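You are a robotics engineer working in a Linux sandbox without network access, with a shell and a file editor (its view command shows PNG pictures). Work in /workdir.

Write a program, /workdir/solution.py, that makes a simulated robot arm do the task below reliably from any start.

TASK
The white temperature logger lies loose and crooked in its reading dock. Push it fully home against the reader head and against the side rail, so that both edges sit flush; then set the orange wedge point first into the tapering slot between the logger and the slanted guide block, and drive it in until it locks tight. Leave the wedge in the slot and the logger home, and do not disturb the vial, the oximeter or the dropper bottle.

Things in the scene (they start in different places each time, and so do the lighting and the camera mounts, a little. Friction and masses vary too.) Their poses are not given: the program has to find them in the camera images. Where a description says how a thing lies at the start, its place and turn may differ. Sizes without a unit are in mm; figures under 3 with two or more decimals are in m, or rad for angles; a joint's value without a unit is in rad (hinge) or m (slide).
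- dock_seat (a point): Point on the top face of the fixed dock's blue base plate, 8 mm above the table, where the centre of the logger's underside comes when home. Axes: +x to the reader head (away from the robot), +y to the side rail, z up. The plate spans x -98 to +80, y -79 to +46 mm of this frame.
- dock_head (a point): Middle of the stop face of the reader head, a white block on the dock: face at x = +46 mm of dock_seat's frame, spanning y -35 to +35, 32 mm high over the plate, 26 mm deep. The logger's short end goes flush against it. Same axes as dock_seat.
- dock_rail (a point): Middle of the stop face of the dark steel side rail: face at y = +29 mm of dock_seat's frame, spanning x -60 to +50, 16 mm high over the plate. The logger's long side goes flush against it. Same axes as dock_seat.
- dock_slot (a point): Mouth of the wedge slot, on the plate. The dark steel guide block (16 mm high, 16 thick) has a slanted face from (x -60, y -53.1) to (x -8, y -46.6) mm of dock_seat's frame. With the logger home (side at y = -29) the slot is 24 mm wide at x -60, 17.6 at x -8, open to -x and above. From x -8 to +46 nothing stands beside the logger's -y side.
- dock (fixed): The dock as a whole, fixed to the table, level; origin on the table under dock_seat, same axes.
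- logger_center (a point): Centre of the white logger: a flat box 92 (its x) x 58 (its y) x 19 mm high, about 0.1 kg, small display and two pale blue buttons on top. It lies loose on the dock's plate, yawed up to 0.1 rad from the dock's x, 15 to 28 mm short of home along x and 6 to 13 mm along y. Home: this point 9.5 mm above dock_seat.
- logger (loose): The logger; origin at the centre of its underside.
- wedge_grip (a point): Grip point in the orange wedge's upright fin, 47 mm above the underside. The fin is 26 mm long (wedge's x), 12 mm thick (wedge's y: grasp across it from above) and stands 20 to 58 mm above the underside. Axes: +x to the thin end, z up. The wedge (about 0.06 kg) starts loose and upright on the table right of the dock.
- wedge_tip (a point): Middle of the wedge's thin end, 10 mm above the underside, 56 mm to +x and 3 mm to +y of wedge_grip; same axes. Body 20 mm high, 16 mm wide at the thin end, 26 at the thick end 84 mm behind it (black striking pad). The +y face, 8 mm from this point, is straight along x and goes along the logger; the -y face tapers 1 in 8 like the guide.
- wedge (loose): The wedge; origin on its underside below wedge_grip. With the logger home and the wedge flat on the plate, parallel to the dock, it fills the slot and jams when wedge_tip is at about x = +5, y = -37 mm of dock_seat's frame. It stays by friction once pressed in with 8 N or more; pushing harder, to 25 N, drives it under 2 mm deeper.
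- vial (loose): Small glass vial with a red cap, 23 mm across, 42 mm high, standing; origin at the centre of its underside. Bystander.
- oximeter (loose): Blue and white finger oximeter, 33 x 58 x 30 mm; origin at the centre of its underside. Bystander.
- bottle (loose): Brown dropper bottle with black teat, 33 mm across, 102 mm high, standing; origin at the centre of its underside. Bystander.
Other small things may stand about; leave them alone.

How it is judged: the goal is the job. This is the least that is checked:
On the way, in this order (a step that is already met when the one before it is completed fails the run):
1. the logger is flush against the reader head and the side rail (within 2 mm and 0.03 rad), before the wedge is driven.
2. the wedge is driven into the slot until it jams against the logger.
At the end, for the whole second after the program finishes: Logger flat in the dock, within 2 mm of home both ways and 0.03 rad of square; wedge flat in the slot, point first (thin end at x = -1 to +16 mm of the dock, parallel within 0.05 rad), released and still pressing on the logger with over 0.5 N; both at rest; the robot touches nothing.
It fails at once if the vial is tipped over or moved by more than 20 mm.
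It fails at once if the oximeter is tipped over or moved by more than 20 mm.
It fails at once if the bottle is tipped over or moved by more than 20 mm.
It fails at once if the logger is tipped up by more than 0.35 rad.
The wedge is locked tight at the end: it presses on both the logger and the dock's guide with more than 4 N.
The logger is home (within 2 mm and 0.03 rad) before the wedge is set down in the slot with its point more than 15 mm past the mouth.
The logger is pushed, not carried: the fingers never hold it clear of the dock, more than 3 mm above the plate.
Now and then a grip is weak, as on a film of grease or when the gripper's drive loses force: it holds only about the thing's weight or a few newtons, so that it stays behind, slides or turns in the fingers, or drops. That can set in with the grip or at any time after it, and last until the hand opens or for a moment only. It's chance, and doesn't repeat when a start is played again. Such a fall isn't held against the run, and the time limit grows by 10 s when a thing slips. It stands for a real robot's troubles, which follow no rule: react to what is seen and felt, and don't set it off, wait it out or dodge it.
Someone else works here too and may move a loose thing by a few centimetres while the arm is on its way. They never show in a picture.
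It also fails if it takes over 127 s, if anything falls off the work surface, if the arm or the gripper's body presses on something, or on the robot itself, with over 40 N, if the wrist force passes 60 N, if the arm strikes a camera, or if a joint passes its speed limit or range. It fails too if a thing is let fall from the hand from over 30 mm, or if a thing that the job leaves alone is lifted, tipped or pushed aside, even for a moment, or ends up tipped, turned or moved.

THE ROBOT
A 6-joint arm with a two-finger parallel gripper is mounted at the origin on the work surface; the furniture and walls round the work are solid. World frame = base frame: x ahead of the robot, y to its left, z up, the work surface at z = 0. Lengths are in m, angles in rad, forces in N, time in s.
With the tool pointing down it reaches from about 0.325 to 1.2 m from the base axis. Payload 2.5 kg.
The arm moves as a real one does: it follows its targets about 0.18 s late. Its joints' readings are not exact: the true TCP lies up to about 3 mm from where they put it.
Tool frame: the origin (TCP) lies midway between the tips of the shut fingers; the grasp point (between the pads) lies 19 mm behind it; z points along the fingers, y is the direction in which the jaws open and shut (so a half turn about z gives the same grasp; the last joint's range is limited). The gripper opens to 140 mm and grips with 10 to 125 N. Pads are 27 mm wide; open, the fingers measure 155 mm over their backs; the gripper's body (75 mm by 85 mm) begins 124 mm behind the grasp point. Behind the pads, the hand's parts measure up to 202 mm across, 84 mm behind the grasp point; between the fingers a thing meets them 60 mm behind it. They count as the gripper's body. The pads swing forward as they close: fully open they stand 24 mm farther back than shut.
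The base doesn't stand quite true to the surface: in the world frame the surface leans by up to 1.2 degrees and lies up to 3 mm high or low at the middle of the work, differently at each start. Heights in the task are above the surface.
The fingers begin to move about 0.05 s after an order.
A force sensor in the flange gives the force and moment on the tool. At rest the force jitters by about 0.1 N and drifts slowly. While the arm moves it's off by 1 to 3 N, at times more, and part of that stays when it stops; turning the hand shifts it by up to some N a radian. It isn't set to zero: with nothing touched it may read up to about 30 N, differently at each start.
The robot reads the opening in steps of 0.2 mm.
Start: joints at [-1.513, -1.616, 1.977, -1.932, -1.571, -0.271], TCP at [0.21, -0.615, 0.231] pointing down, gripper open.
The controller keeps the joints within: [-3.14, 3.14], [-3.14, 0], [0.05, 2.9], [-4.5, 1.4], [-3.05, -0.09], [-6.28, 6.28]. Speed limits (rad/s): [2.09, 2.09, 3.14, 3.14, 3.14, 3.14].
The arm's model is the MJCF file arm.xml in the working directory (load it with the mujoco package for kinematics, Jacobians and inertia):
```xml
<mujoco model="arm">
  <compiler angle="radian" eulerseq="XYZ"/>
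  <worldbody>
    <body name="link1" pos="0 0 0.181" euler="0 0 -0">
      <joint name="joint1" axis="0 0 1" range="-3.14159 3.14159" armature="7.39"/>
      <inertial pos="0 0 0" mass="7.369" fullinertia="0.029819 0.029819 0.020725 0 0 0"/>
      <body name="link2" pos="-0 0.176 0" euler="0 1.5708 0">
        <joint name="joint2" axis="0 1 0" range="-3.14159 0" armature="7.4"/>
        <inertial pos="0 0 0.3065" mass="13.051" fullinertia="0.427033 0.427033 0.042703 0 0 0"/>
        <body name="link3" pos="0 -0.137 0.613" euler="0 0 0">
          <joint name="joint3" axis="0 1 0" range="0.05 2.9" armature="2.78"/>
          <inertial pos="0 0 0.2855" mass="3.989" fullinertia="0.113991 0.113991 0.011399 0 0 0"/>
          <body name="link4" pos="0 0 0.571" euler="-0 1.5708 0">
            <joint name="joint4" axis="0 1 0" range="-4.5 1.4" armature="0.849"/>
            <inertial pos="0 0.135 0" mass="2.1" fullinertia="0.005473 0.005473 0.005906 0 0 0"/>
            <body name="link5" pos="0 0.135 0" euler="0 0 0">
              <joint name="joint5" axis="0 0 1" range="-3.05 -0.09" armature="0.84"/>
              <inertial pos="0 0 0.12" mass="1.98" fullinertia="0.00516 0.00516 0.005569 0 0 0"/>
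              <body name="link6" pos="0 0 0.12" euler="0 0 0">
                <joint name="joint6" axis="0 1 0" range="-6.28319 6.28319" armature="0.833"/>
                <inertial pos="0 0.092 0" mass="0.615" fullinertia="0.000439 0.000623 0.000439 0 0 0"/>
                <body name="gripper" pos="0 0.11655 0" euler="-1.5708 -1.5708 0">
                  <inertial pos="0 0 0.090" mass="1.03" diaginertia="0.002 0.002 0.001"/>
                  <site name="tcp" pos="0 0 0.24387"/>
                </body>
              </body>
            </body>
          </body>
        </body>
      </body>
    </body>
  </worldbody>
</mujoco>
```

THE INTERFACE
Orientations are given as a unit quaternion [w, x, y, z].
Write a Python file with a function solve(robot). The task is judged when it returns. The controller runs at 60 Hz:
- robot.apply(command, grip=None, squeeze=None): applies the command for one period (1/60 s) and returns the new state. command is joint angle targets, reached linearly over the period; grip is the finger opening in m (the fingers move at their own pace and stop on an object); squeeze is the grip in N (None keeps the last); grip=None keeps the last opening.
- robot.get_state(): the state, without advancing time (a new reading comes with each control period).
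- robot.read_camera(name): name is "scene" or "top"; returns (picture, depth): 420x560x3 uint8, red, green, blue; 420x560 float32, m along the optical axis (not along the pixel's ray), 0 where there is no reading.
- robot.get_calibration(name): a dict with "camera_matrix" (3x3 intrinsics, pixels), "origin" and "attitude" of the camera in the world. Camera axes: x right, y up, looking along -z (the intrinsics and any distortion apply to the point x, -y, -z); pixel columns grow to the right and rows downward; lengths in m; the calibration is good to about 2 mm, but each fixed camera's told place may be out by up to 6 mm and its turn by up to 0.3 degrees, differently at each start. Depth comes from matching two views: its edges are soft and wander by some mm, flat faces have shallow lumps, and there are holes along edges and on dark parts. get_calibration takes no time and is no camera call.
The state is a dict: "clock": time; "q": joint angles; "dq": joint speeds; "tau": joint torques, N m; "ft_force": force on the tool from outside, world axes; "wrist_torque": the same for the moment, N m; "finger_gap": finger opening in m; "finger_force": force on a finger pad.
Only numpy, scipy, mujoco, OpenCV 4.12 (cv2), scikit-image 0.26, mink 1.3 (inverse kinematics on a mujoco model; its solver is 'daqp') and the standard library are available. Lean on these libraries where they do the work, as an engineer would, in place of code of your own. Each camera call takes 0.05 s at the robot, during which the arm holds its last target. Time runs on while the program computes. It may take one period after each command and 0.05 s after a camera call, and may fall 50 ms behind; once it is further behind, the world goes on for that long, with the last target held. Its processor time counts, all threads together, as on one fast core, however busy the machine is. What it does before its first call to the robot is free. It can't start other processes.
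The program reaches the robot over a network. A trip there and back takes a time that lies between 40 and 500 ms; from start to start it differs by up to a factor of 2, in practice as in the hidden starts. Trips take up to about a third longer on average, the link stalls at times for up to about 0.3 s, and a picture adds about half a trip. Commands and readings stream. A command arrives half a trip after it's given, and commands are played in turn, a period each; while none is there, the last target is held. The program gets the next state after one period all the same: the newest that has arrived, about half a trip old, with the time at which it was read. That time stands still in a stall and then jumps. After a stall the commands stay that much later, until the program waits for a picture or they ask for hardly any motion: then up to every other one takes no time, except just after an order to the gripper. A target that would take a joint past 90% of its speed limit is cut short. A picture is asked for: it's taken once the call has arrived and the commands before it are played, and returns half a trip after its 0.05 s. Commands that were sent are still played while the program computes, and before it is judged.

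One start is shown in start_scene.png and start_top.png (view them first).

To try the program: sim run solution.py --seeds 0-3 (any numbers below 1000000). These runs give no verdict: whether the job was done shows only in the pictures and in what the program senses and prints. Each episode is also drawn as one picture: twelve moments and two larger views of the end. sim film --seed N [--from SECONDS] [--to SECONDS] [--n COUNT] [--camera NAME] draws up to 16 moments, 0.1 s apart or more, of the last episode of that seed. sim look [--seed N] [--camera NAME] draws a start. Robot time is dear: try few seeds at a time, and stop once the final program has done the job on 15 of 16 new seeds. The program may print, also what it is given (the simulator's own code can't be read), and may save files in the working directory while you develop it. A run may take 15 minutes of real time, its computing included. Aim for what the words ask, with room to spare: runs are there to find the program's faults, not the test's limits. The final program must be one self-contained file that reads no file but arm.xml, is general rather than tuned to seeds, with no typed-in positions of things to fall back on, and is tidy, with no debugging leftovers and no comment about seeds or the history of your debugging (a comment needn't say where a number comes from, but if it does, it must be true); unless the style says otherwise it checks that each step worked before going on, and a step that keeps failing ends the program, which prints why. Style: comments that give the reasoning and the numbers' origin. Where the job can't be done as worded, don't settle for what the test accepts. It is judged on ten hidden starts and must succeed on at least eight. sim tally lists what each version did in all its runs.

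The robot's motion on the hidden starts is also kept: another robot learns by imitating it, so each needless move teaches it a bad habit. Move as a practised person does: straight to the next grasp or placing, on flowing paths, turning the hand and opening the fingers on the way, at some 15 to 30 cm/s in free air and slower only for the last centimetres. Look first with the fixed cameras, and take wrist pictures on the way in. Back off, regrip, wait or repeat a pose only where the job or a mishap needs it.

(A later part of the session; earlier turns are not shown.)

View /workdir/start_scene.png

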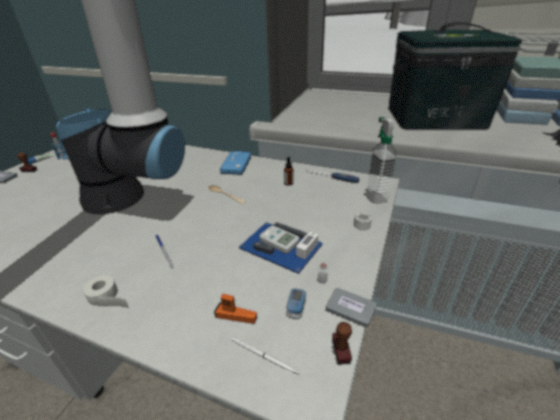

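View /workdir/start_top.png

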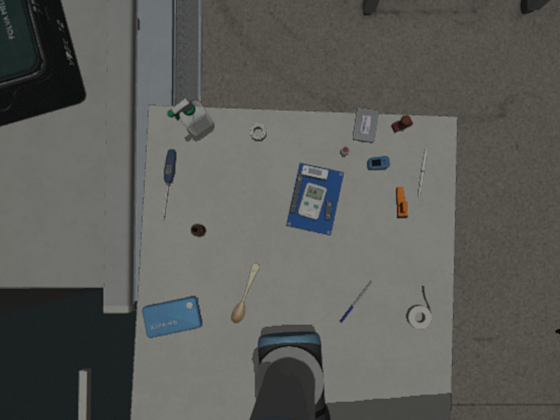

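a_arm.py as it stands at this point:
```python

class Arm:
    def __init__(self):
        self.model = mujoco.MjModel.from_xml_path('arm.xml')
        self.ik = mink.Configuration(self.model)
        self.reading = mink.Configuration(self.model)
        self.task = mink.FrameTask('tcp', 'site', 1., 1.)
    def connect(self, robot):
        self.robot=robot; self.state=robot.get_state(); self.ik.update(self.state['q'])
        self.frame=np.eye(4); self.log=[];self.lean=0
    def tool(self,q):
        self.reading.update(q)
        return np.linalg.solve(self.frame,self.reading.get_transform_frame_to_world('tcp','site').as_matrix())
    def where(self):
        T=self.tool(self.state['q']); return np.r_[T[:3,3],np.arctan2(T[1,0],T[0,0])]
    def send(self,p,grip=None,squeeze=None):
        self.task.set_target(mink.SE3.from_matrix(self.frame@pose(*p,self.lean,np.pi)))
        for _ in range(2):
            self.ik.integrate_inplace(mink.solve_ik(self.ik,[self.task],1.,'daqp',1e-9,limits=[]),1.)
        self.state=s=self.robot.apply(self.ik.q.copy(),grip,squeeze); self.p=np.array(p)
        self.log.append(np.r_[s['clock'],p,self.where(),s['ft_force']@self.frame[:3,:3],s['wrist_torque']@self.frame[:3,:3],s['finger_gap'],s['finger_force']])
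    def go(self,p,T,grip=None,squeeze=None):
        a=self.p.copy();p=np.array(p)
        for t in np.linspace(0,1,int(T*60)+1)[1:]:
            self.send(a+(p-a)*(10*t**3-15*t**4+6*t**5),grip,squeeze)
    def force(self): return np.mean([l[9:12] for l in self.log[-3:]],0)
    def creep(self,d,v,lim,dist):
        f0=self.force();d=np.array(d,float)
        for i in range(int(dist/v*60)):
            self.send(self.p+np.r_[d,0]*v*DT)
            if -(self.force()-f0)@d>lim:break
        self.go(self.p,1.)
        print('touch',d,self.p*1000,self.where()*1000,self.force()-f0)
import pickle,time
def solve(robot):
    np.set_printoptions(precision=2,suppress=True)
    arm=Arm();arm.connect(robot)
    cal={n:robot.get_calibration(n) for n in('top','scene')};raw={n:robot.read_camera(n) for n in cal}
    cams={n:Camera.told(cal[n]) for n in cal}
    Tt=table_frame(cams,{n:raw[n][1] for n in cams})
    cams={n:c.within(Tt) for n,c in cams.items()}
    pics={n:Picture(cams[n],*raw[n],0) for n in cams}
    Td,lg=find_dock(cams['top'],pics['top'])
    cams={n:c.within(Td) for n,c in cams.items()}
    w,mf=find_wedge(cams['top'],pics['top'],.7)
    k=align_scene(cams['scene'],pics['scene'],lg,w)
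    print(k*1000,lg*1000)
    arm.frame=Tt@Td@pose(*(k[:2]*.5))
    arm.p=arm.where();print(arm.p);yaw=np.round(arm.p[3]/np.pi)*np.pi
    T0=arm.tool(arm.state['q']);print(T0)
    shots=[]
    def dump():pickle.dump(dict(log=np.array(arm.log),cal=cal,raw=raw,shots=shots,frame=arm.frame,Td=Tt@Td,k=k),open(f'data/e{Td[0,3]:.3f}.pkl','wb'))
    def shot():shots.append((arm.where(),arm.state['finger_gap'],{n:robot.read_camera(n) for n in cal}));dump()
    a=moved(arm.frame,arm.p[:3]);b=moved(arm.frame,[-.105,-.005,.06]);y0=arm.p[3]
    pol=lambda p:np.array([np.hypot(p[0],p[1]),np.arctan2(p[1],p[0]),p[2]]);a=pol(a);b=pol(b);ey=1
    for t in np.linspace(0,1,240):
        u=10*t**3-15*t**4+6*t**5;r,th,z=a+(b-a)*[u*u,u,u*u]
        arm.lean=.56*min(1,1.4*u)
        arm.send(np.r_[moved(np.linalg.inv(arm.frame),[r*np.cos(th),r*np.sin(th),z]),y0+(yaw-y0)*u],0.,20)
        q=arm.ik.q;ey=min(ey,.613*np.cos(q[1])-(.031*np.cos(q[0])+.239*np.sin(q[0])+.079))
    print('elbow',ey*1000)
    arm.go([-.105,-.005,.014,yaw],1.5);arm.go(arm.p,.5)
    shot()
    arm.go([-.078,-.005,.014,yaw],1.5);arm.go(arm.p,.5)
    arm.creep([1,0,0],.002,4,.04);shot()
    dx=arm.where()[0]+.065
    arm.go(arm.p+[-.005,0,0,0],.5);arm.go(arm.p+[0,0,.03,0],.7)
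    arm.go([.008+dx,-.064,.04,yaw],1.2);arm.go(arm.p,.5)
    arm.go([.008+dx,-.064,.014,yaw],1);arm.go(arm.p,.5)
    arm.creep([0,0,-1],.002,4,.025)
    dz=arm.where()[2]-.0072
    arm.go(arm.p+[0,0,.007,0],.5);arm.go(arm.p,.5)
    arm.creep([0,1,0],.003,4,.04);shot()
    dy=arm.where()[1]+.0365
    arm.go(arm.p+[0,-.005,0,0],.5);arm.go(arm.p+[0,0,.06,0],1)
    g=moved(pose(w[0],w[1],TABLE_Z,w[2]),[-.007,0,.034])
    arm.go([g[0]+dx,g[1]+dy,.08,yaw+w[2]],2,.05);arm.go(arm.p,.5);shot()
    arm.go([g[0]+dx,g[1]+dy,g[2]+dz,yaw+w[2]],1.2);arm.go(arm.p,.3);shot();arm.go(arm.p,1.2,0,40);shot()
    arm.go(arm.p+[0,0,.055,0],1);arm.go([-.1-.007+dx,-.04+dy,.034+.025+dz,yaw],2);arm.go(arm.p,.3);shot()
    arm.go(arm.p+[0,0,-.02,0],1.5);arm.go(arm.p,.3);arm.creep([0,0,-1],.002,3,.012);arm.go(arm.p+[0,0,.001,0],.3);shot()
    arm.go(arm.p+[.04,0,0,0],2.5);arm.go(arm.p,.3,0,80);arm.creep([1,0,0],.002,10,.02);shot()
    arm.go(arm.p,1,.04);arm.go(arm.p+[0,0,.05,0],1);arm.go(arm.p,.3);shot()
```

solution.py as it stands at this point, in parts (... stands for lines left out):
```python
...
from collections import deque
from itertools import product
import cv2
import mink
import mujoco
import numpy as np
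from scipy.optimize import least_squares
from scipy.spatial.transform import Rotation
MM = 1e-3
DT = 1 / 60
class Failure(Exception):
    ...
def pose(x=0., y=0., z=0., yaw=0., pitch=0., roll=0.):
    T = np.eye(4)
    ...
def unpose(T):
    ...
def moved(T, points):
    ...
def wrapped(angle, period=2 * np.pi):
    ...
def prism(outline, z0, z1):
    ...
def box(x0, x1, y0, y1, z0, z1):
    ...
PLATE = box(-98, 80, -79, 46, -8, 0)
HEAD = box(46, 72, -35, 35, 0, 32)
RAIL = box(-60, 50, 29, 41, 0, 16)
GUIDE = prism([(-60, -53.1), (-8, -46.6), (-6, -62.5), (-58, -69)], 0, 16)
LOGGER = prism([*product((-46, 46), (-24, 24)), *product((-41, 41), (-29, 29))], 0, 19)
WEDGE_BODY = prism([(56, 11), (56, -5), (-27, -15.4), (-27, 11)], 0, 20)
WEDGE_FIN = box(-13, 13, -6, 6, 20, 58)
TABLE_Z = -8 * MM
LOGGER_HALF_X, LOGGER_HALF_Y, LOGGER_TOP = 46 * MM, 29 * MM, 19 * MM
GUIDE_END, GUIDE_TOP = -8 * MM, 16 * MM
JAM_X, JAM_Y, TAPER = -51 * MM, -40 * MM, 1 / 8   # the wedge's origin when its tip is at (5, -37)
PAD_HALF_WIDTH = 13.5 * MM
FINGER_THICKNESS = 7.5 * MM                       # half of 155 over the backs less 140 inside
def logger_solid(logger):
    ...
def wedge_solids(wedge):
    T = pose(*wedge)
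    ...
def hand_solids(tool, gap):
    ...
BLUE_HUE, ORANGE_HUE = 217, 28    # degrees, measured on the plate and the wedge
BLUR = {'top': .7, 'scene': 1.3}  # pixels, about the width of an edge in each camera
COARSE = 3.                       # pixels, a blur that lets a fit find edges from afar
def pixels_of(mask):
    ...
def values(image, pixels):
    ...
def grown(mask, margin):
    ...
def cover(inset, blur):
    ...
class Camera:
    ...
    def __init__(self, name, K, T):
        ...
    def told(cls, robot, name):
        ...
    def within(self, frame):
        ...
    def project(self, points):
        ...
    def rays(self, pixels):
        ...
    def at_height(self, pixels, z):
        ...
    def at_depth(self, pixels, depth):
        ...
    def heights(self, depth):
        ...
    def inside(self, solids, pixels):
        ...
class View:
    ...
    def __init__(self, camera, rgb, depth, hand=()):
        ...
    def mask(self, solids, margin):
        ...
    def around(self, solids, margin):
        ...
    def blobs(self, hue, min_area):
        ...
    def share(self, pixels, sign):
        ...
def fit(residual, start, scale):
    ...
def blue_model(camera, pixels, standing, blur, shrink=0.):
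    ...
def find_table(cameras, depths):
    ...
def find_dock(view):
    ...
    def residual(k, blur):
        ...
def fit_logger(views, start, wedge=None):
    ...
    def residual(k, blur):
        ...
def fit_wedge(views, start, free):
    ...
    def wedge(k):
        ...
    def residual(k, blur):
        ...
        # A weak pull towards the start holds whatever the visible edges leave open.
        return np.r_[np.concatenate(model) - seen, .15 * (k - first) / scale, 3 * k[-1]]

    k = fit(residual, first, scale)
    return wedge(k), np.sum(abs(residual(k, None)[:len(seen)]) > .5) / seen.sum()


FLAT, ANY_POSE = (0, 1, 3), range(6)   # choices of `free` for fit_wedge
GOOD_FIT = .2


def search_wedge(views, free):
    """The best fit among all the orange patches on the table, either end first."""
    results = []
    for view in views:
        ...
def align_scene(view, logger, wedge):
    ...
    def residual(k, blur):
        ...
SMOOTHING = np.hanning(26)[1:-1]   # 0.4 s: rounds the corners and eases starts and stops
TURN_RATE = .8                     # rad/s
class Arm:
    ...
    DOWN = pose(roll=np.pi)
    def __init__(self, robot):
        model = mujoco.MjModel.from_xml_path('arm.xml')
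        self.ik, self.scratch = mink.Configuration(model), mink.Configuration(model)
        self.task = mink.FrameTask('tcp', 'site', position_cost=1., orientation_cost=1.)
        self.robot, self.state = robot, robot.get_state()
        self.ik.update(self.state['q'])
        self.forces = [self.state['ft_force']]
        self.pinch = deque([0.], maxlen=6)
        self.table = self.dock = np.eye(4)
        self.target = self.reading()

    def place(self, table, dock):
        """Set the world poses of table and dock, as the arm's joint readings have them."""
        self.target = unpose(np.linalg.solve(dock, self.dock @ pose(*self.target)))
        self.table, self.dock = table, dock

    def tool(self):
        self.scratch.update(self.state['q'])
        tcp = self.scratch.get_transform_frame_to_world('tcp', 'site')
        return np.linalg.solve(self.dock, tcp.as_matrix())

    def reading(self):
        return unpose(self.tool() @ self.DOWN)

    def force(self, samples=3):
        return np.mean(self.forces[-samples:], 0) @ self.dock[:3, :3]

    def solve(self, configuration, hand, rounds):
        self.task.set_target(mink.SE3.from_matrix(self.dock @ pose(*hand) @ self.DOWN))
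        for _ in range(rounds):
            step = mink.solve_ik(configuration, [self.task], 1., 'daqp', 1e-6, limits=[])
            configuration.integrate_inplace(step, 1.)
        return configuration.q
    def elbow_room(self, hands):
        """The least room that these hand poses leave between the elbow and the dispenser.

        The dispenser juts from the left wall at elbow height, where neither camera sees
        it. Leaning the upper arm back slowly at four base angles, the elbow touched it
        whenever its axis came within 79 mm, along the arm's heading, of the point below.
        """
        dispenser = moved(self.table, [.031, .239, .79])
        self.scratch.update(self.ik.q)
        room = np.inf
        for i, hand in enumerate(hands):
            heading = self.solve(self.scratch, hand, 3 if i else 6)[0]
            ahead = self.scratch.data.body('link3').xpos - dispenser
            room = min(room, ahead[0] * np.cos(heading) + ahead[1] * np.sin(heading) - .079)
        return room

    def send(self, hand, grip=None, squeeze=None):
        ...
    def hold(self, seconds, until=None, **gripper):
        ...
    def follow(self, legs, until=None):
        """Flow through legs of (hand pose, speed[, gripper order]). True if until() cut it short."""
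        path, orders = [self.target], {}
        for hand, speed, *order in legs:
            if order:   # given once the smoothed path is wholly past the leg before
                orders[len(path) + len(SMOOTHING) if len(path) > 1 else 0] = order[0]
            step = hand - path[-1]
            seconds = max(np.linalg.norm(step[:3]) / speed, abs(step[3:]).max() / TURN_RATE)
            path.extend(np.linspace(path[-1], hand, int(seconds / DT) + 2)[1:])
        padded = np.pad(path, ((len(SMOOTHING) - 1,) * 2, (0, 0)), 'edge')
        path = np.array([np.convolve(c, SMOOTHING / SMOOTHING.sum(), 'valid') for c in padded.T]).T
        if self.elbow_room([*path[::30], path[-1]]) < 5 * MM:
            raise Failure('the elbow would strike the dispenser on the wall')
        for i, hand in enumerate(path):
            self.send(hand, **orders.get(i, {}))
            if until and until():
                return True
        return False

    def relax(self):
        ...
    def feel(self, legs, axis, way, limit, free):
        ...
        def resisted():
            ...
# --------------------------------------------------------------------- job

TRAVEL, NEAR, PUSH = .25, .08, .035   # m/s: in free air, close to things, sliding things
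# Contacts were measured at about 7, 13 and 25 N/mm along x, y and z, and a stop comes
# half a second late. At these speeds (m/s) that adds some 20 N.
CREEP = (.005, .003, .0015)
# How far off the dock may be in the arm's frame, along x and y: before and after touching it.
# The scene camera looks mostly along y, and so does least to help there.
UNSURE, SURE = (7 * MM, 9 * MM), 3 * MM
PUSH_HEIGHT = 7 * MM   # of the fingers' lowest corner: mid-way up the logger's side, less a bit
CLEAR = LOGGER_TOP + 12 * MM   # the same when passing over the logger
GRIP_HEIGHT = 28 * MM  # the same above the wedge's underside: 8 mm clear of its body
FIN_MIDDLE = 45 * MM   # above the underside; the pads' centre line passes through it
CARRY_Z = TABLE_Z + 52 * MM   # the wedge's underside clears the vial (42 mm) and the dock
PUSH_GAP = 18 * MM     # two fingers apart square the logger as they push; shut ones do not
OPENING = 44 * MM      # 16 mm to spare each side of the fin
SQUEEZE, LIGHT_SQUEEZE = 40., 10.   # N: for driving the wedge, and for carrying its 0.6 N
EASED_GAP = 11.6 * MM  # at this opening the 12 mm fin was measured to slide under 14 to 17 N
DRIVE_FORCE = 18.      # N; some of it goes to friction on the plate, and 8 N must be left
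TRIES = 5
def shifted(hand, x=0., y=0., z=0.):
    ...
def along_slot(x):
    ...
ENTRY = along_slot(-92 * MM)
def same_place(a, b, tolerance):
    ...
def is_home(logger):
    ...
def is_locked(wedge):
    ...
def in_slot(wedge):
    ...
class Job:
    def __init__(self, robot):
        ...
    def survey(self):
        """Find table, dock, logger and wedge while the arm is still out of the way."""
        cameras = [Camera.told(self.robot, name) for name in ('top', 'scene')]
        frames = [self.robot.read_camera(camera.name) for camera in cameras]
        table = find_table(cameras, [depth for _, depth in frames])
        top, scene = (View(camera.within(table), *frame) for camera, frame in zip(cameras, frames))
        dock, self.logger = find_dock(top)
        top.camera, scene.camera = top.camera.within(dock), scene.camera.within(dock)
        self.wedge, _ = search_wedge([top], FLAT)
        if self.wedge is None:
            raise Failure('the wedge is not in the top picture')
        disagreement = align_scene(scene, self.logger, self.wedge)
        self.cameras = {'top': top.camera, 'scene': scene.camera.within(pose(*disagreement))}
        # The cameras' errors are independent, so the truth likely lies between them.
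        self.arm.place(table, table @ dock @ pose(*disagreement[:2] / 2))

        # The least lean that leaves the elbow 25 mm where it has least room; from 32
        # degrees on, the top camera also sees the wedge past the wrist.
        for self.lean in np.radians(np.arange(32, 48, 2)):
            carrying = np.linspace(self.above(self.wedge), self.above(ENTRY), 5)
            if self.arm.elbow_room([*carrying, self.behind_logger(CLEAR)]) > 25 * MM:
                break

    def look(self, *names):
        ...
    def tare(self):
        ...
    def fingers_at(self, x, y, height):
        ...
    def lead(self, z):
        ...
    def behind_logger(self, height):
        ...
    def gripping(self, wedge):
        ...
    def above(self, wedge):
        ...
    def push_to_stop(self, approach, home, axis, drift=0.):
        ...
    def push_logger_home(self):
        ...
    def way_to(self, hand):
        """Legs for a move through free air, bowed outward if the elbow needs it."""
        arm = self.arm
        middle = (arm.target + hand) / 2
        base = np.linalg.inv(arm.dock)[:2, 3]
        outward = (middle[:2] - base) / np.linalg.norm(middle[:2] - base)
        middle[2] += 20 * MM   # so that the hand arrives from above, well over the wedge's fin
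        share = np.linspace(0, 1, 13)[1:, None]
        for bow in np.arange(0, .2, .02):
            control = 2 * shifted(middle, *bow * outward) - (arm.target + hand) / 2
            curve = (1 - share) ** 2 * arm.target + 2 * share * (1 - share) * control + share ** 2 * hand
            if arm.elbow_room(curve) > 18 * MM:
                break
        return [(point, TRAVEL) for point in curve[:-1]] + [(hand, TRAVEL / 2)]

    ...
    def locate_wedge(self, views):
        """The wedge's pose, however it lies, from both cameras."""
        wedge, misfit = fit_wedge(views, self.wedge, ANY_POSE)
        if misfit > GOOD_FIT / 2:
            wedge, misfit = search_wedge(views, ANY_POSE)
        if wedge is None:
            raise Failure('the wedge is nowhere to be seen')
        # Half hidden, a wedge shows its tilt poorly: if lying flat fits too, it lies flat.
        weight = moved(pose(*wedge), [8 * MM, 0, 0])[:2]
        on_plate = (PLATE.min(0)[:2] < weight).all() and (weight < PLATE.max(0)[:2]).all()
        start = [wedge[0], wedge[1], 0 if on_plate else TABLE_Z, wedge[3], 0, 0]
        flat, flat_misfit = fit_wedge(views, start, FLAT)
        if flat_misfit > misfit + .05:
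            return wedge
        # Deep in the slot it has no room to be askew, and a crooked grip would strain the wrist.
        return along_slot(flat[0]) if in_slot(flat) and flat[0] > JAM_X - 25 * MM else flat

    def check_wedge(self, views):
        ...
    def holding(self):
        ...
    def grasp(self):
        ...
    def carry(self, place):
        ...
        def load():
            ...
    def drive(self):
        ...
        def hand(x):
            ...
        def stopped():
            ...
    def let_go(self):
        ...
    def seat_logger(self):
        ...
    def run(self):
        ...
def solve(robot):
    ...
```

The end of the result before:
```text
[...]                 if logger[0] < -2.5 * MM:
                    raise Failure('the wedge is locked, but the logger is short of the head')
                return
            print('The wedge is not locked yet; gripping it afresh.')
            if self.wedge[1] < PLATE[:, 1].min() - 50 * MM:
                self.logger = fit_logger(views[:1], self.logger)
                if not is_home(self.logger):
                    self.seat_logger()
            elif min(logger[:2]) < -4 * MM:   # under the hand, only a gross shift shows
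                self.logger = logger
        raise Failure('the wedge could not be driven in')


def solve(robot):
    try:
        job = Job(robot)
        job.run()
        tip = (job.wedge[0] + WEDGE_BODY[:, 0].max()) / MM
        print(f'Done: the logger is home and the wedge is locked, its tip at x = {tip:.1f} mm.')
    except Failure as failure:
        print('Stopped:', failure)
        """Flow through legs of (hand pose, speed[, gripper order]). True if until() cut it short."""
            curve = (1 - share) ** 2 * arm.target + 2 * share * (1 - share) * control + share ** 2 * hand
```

```bash
cd /workdir; cat > e10.py <<'E'
exec(open('ed.py').read())
rep("len(path) + len(SMOOTHING) if","len(path) + len(SMOOTHING) - 1 if")
rep('"""Flow through legs of (hand pose, speed[, gripper order]). True if until() cut it short."""','"""Flow through legs (hand pose, speed[, gripper order]). True if until() cut it short."""')
rep("""        it. Leaning the upper arm back slowly at four base angles, the elbow touched it
        whenever its axis came within 79 mm, along the arm's heading, of the point below.""","""        it. Probed slowly at four base angles, it touched when the elbow joint was about
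        79 mm, along the arm's heading, ahead of the point below.""")
rep("# The scene camera looks mostly along y, and so does least to help there.\n","# Touches have shown errors of up to 4 mm along x and 7 mm along y.\n")
rep("also sees the wedge past","mostly sees the wedge past")
rep("""        share = np.linspace(0, 1, 13)[1:, None]""","""        t = np.linspace(0, 1, 13)[1:, None]""")
rep("(1 - share) ** 2 * arm.target + 2 * share * (1 - share) * control + share ** 2 * hand","(1 - t) ** 2 * arm.target + 2 * t * (1 - t) * control + t ** 2 * hand")
rep("self.forces = [self.state['ft_force']]","# Short histories, to smooth the wrist force and to ride out flickers of the pad's.\n        self.forces = deque([self.state['ft_force']], maxlen=3)")
rep("""    def force(self, samples=3):
        return np.mean(self.forces[-samples:], 0)""","""    def force(self):
        return np.mean(self.forces, 0)""")
between("    def tool(self):","    def force(",'''    def reading(self):
        """The hand pose that the joints last reported."""
        self.scratch.update(self.state['q'])
        tcp = self.scratch.get_transform_frame_to_world('tcp', 'site').as_matrix()
        return unpose(np.linalg.solve(self.dock, tcp) @ self.DOWN)

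''')
rep("weight = moved(pose(*wedge), [8 * MM, 0, 0])[:2]","weight = moved(pose(*wedge), [8 * MM, 0, 0])[:2]   # about its centre of mass")
rep("""FLAT, ANY_POSE = (0, 1, 3), range(6)   # choices of `free` for fit_wedge
GOOD_FIT = .2""","""FLAT, ANY_POSE = (0, 1, 3), range(6)   # choices of `free` for fit_wedge
GOOD_FIT = .2                          # a true pose gives a misfit of 0 to 0.07""")
open('solution.py','w').write(s)
E
python e10.py; sim run solution.py --seeds 100-107
```

```text
seed 100: ran (34.54 s, 0.07 s of it while the program computed)
  peaks (forces smoothed over 0.04 s; joint_speed as a share of its limit): {'wrist_N': 38.73, 'joint_speed': 0.23}
  printed:
    Done: the logger is home and the wedge is locked, its tip at x = 7.4 mm.
seed 101: ran (30.71 s, 0.07 s of it while the program computed)
  peaks (forces smoothed over 0.04 s; joint_speed as a share of its limit): {'wrist_N': 32.37, 'joint_speed': 0.25}
  printed:
    Done: the logger is home and the wedge is locked, its tip at x = 6.6 mm.
seed 102: ran (31.87 s, 0.1 s of it while the program computed)
  peaks (forces smoothed over 0.04 s; joint_speed as a share of its limit): {'wrist_N': 34.64, 'joint_speed': 0.22}; upsets: ['wedge was moved 26 mm at 3.5 s']
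  printed:
    Done: the logger is home and the wedge is locked, its tip at x = 7.0 mm.
seed 103: ran (30.03 s, 0.09 s of it while the program computed)
  peaks (forces smoothed over 0.04 s; joint_speed as a share of its limit): {'wrist_N': 30.5, 'joint_speed': 0.25}; upsets: ['wedge was moved 18 mm at 2.9 s']
  printed:
    Done: the logger is home and the wedge is locked, its tip at x = 6.7 mm.
seed 104: ran (30.34 s, 0.08 s of it while the program computed)
  peaks (forces smoothed over 0.04 s; joint_speed as a share of its limit): {'wrist_N': 30.68, 'joint_speed': 0.22}
  printed:
    Done: the logger is home and the wedge is locked, its tip at x = 7.0 mm.
seed 105: ran (32.07 s, 0.1 s of it while the program computed)
  peaks (forces smoothed over 0.04 s; joint_speed as a share of its limit): {'wrist_N': 36.03, 'joint_speed': 0.22}; upsets: ['wedge was moved 29 mm at 3.8 s']
  printed:
    Done: the logger is home and the wedge is locked, its tip at x = 7.4 mm.
seed 106: ran (33.01 s, 0.14 s of it while the program computed)
  peaks (forces smoothed over 0.04 s; joint_speed as a share of its limit): {'wrist_N': 36.9, 'joint_speed': 0.23}
  printed:
    Done: the logger is home and the wedge is locked, its tip at x = 7.0 mm.
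seed 107: ran (30.27 s, 0.08 s of it while the program computed)
  peaks (forces smoothed over 0.04 s; joint_speed as a share of its limit): {'wrist_N': 31.24, 'joint_speed': 0.26}
  printed:
    Done: the logger is home and the wedge is locked, its tip at x = 6.6 mm.
seed 100 drawn, picture: /workdir/pics/film_43_100.png
seed 101 drawn, picture: /workdir/pics/film_43_101.png
seed 102 drawn, picture: /workdir/pics/film_43_102.png
seed 103 drawn, picture: /workdir/pics/film_43_103.png
seed 104 drawn, picture: /workdir/pics/film_43_104.png
seed 105 drawn, picture: /workdir/pics/film_43_105.png
seed 106 drawn, picture: /workdir/pics/film_43_106.png
seed 107 drawn, picture: /workdir/pics/film_43_107.png
8 run
```

```bash
cd /workdir; sim run solution.py --seeds 108-115 | grep -v drawn; python -c "
import cv2,glob,numpy as np
T=[];S=[]
for s in range(100,116):
    im=cv2.imread(sorted(glob.glob(f'pics/film_*_{s}.png'))[-1]);T.append(im[675+85:675+295,150:470]);S.append(im[675+140:675+390,760:1060])
g=lambda T:np.vstack([np.hstack(T[i:i+4]) for i in range(0,16,4)])
cv2.imwrite('v.png',cv2.resize(g(T),None,fx=1.5,fy=1.5,interpolation=2));cv2.imwrite('w.png',cv2.resize(g(S),None,fx=1.6,fy=1.6,interpolation=2))"
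```

View /workdir/w.png

```text
seed 108: ran (30.39 s, 0.09 s of it while the program computed)
  peaks (forces smoothed over 0.04 s; joint_speed as a share of its limit): {'wrist_N': 31.81, 'joint_speed': 0.25}; upsets: ['wedge was moved 27 mm at 3.1 s']
  printed:
    Done: the logger is home and the wedge is locked, its tip at x = 6.5 mm.
seed 109: ran (32.22 s, 0.08 s of it while the program computed)
  peaks (forces smoothed over 0.04 s; joint_speed as a share of its limit): {'wrist_N': 34.34, 'joint_speed': 0.23}
  printed:
    Done: the logger is home and the wedge is locked, its tip at x = 7.3 mm.
seed 110: ran (31.58 s, 0.09 s of it while the program computed)
  peaks (forces smoothed over 0.04 s; joint_speed as a share of its limit): {'wrist_N': 32.62, 'joint_speed': 0.26}
  printed:
    Done: the logger is home and the wedge is locked, its tip at x = 7.0 mm.
seed 111: ran (31.85 s, 0.07 s of it while the program computed)
  peaks (forces smoothed over 0.04 s; joint_speed as a share of its limit): {'wrist_N': 32.81, 'joint_speed': 0.25}
  printed:
    Done: the logger is home and the wedge is locked, its tip at x = 6.7 mm.
seed 112: ran (32.72 s, 0.08 s of it while the program computed)
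  peaks (forces smoothed over 0.04 s; joint_speed as a share of its limit): {'wrist_N': 36.65, 'joint_speed': 0.21}
  printed:
    Done: the logger is home and the wedge is locked, its tip at x = 6.7 mm.
seed 113: ran (28.52 s, 0.08 s of it while the program computed)
  peaks (forces smoothed over 0.04 s; joint_speed as a share of its limit): {'wrist_N': 32.58, 'joint_speed': 0.24}
  printed:
    Done: the logger is home and the wedge is locked, its tip at x = 6.9 mm.
seed 114: ran (37.37 s, 0.1 s of it while the program computed)
  peaks (forces smoothed over 0.04 s; joint_speed as a share of its limit): {'wrist_N': 29.46, 'joint_speed': 0.25}
  printed:
    The wedge is not locked yet; gripping it afresh.
    Done: the logger is home and the wedge is locked, its tip at x = 6.7 mm.
seed 115: ran (34.48 s, 0.07 s of it while the program computed)
  peaks (forces smoothed over 0.04 s; joint_speed as a share of its limit): {'wrist_N': 39.16, 'joint_speed': 0.24}
  printed:
    Done: the logger is home and the wedge is locked, its tip at x = 7.2 mm.
8 run
```

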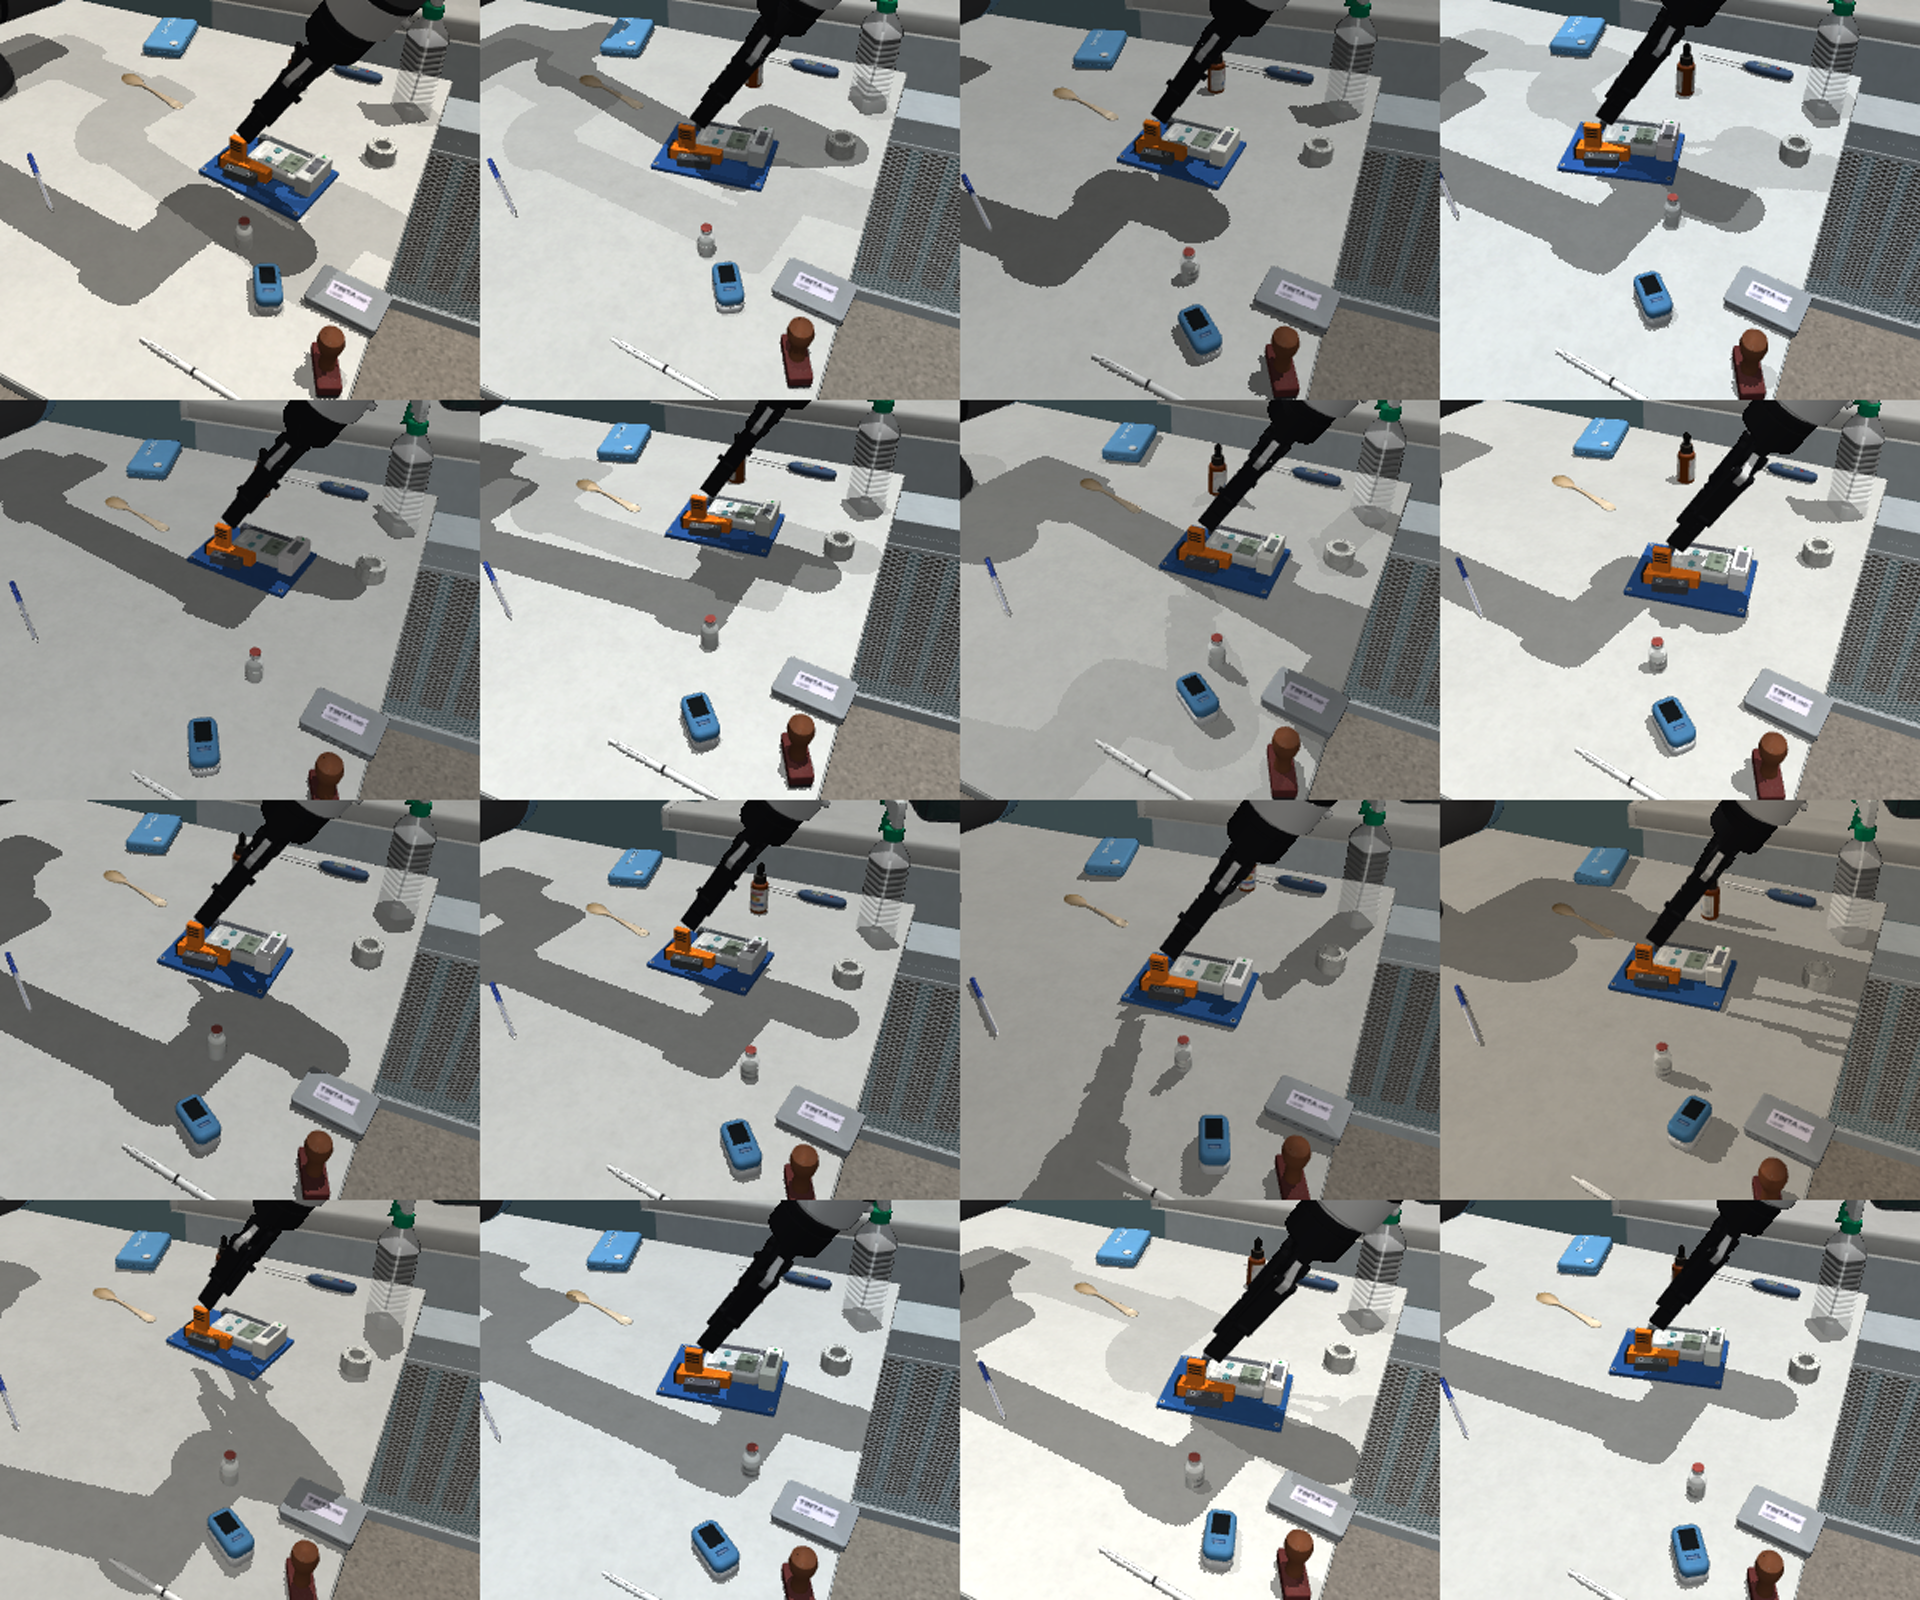

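```bash
cd /workdir; sim film --seed 114 --from 17 --to 28 --n 12 --camera scene; sim tally | tail -40; mkdir -p dev; mv *.in e*.py t*.py v*.py a_*.py p_vision.py probe.py cap.py sol2.py shots.py dev.py old data v.png w.png dev/ 2>/dev/null; ls; cp $(ls -t pics/part* | head -1) dev/p.png
```

View /workdir/dev/p.png

```text
picture: /workdir/pics/part_1_114.png
versions 1-5: 12 runs
version 6, exp.py: 1 runs, on seeds 0; peak wrist force 29 N, highest fall 0 mm, largest shift of a thing to be left alone 0 mm
version 7, dev.py: 2 runs, on seeds 1-2; peak wrist force 34 N, highest fall 0 mm, largest shift of a thing to be left alone 0 mm
version 8, dev.py: 4 runs, on seeds 2-5; peak wrist force 58 N, highest fall 4 mm, largest shift of a thing to be left alone 0 mm
version 9, dev.py: 6 runs, on seeds 4-9; peak wrist force 32 N, highest fall 0 mm, largest shift of a thing to be left alone 0 mm
version 10, dev.py: 2 runs, on seeds 7-8; peak wrist force 53 N, highest fall 0 mm, largest shift of a thing to be left alone 0 mm
version 11, dev.py: 2 runs, on seeds 8-9; peak wrist force 38 N, highest fall 0 mm, largest shift of a thing to be left alone 0 mm
version 12, dev.py: 2 runs, on seeds 4-5; peak wrist force 36 N, highest fall 0 mm, largest shift of a thing to be left alone 0 mm
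version 13, dev.py: 1 runs, on seeds 10; peak wrist force 37 N, highest fall 27 mm, largest shift of a thing to be left alone 0 mm
version 14, dev.py: 1 runs, on seeds 11; peak wrist force 36 N, highest fall 27 mm, largest shift of a thing to be left alone 0 mm
version 15, dev.py: 1 runs, on seeds 12; peak wrist force 32 N, highest fall 31 mm, largest shift of a thing to be left alone 0 mm
version 16, dev.py: 1 runs, on seeds 13; peak wrist force 19 N, highest fall 27 mm, largest shift of a thing to be left alone 0 mm
version 17, solution.py as it stands: 16 runs, on seeds 100-115; peak wrist force 39 N, highest fall 0 mm, largest shift of a thing to be left alone 0 mm
arm.xml
dev
pics
solution.py
start_scene.png
start_top.png
```

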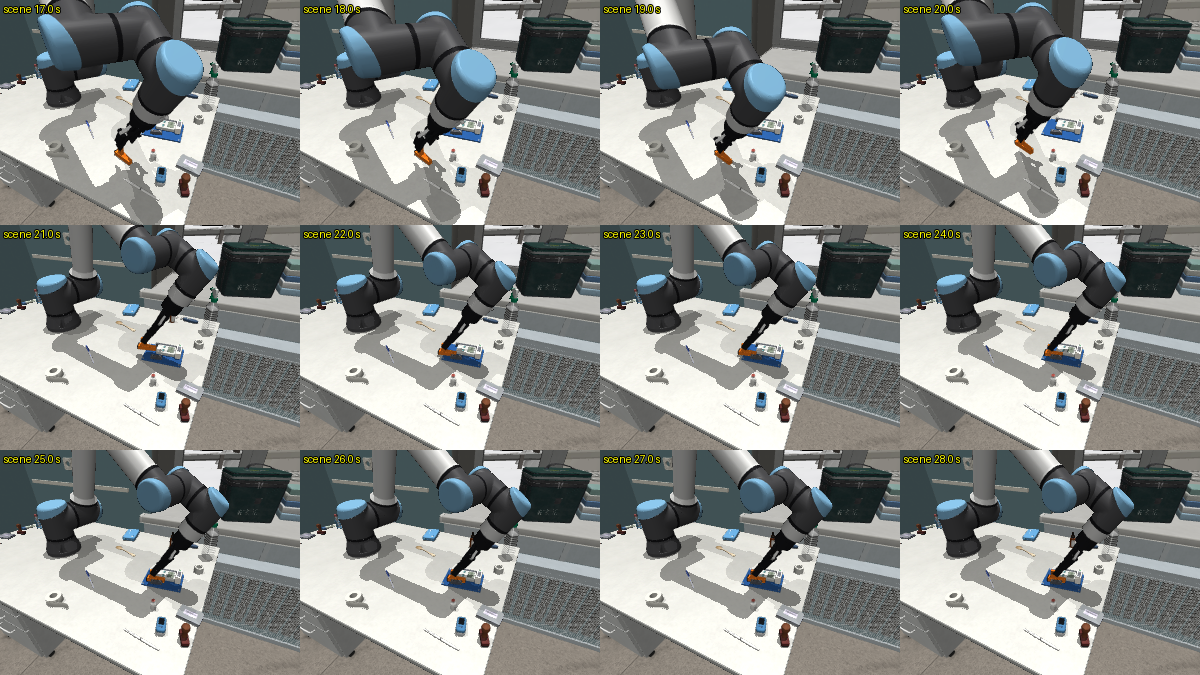

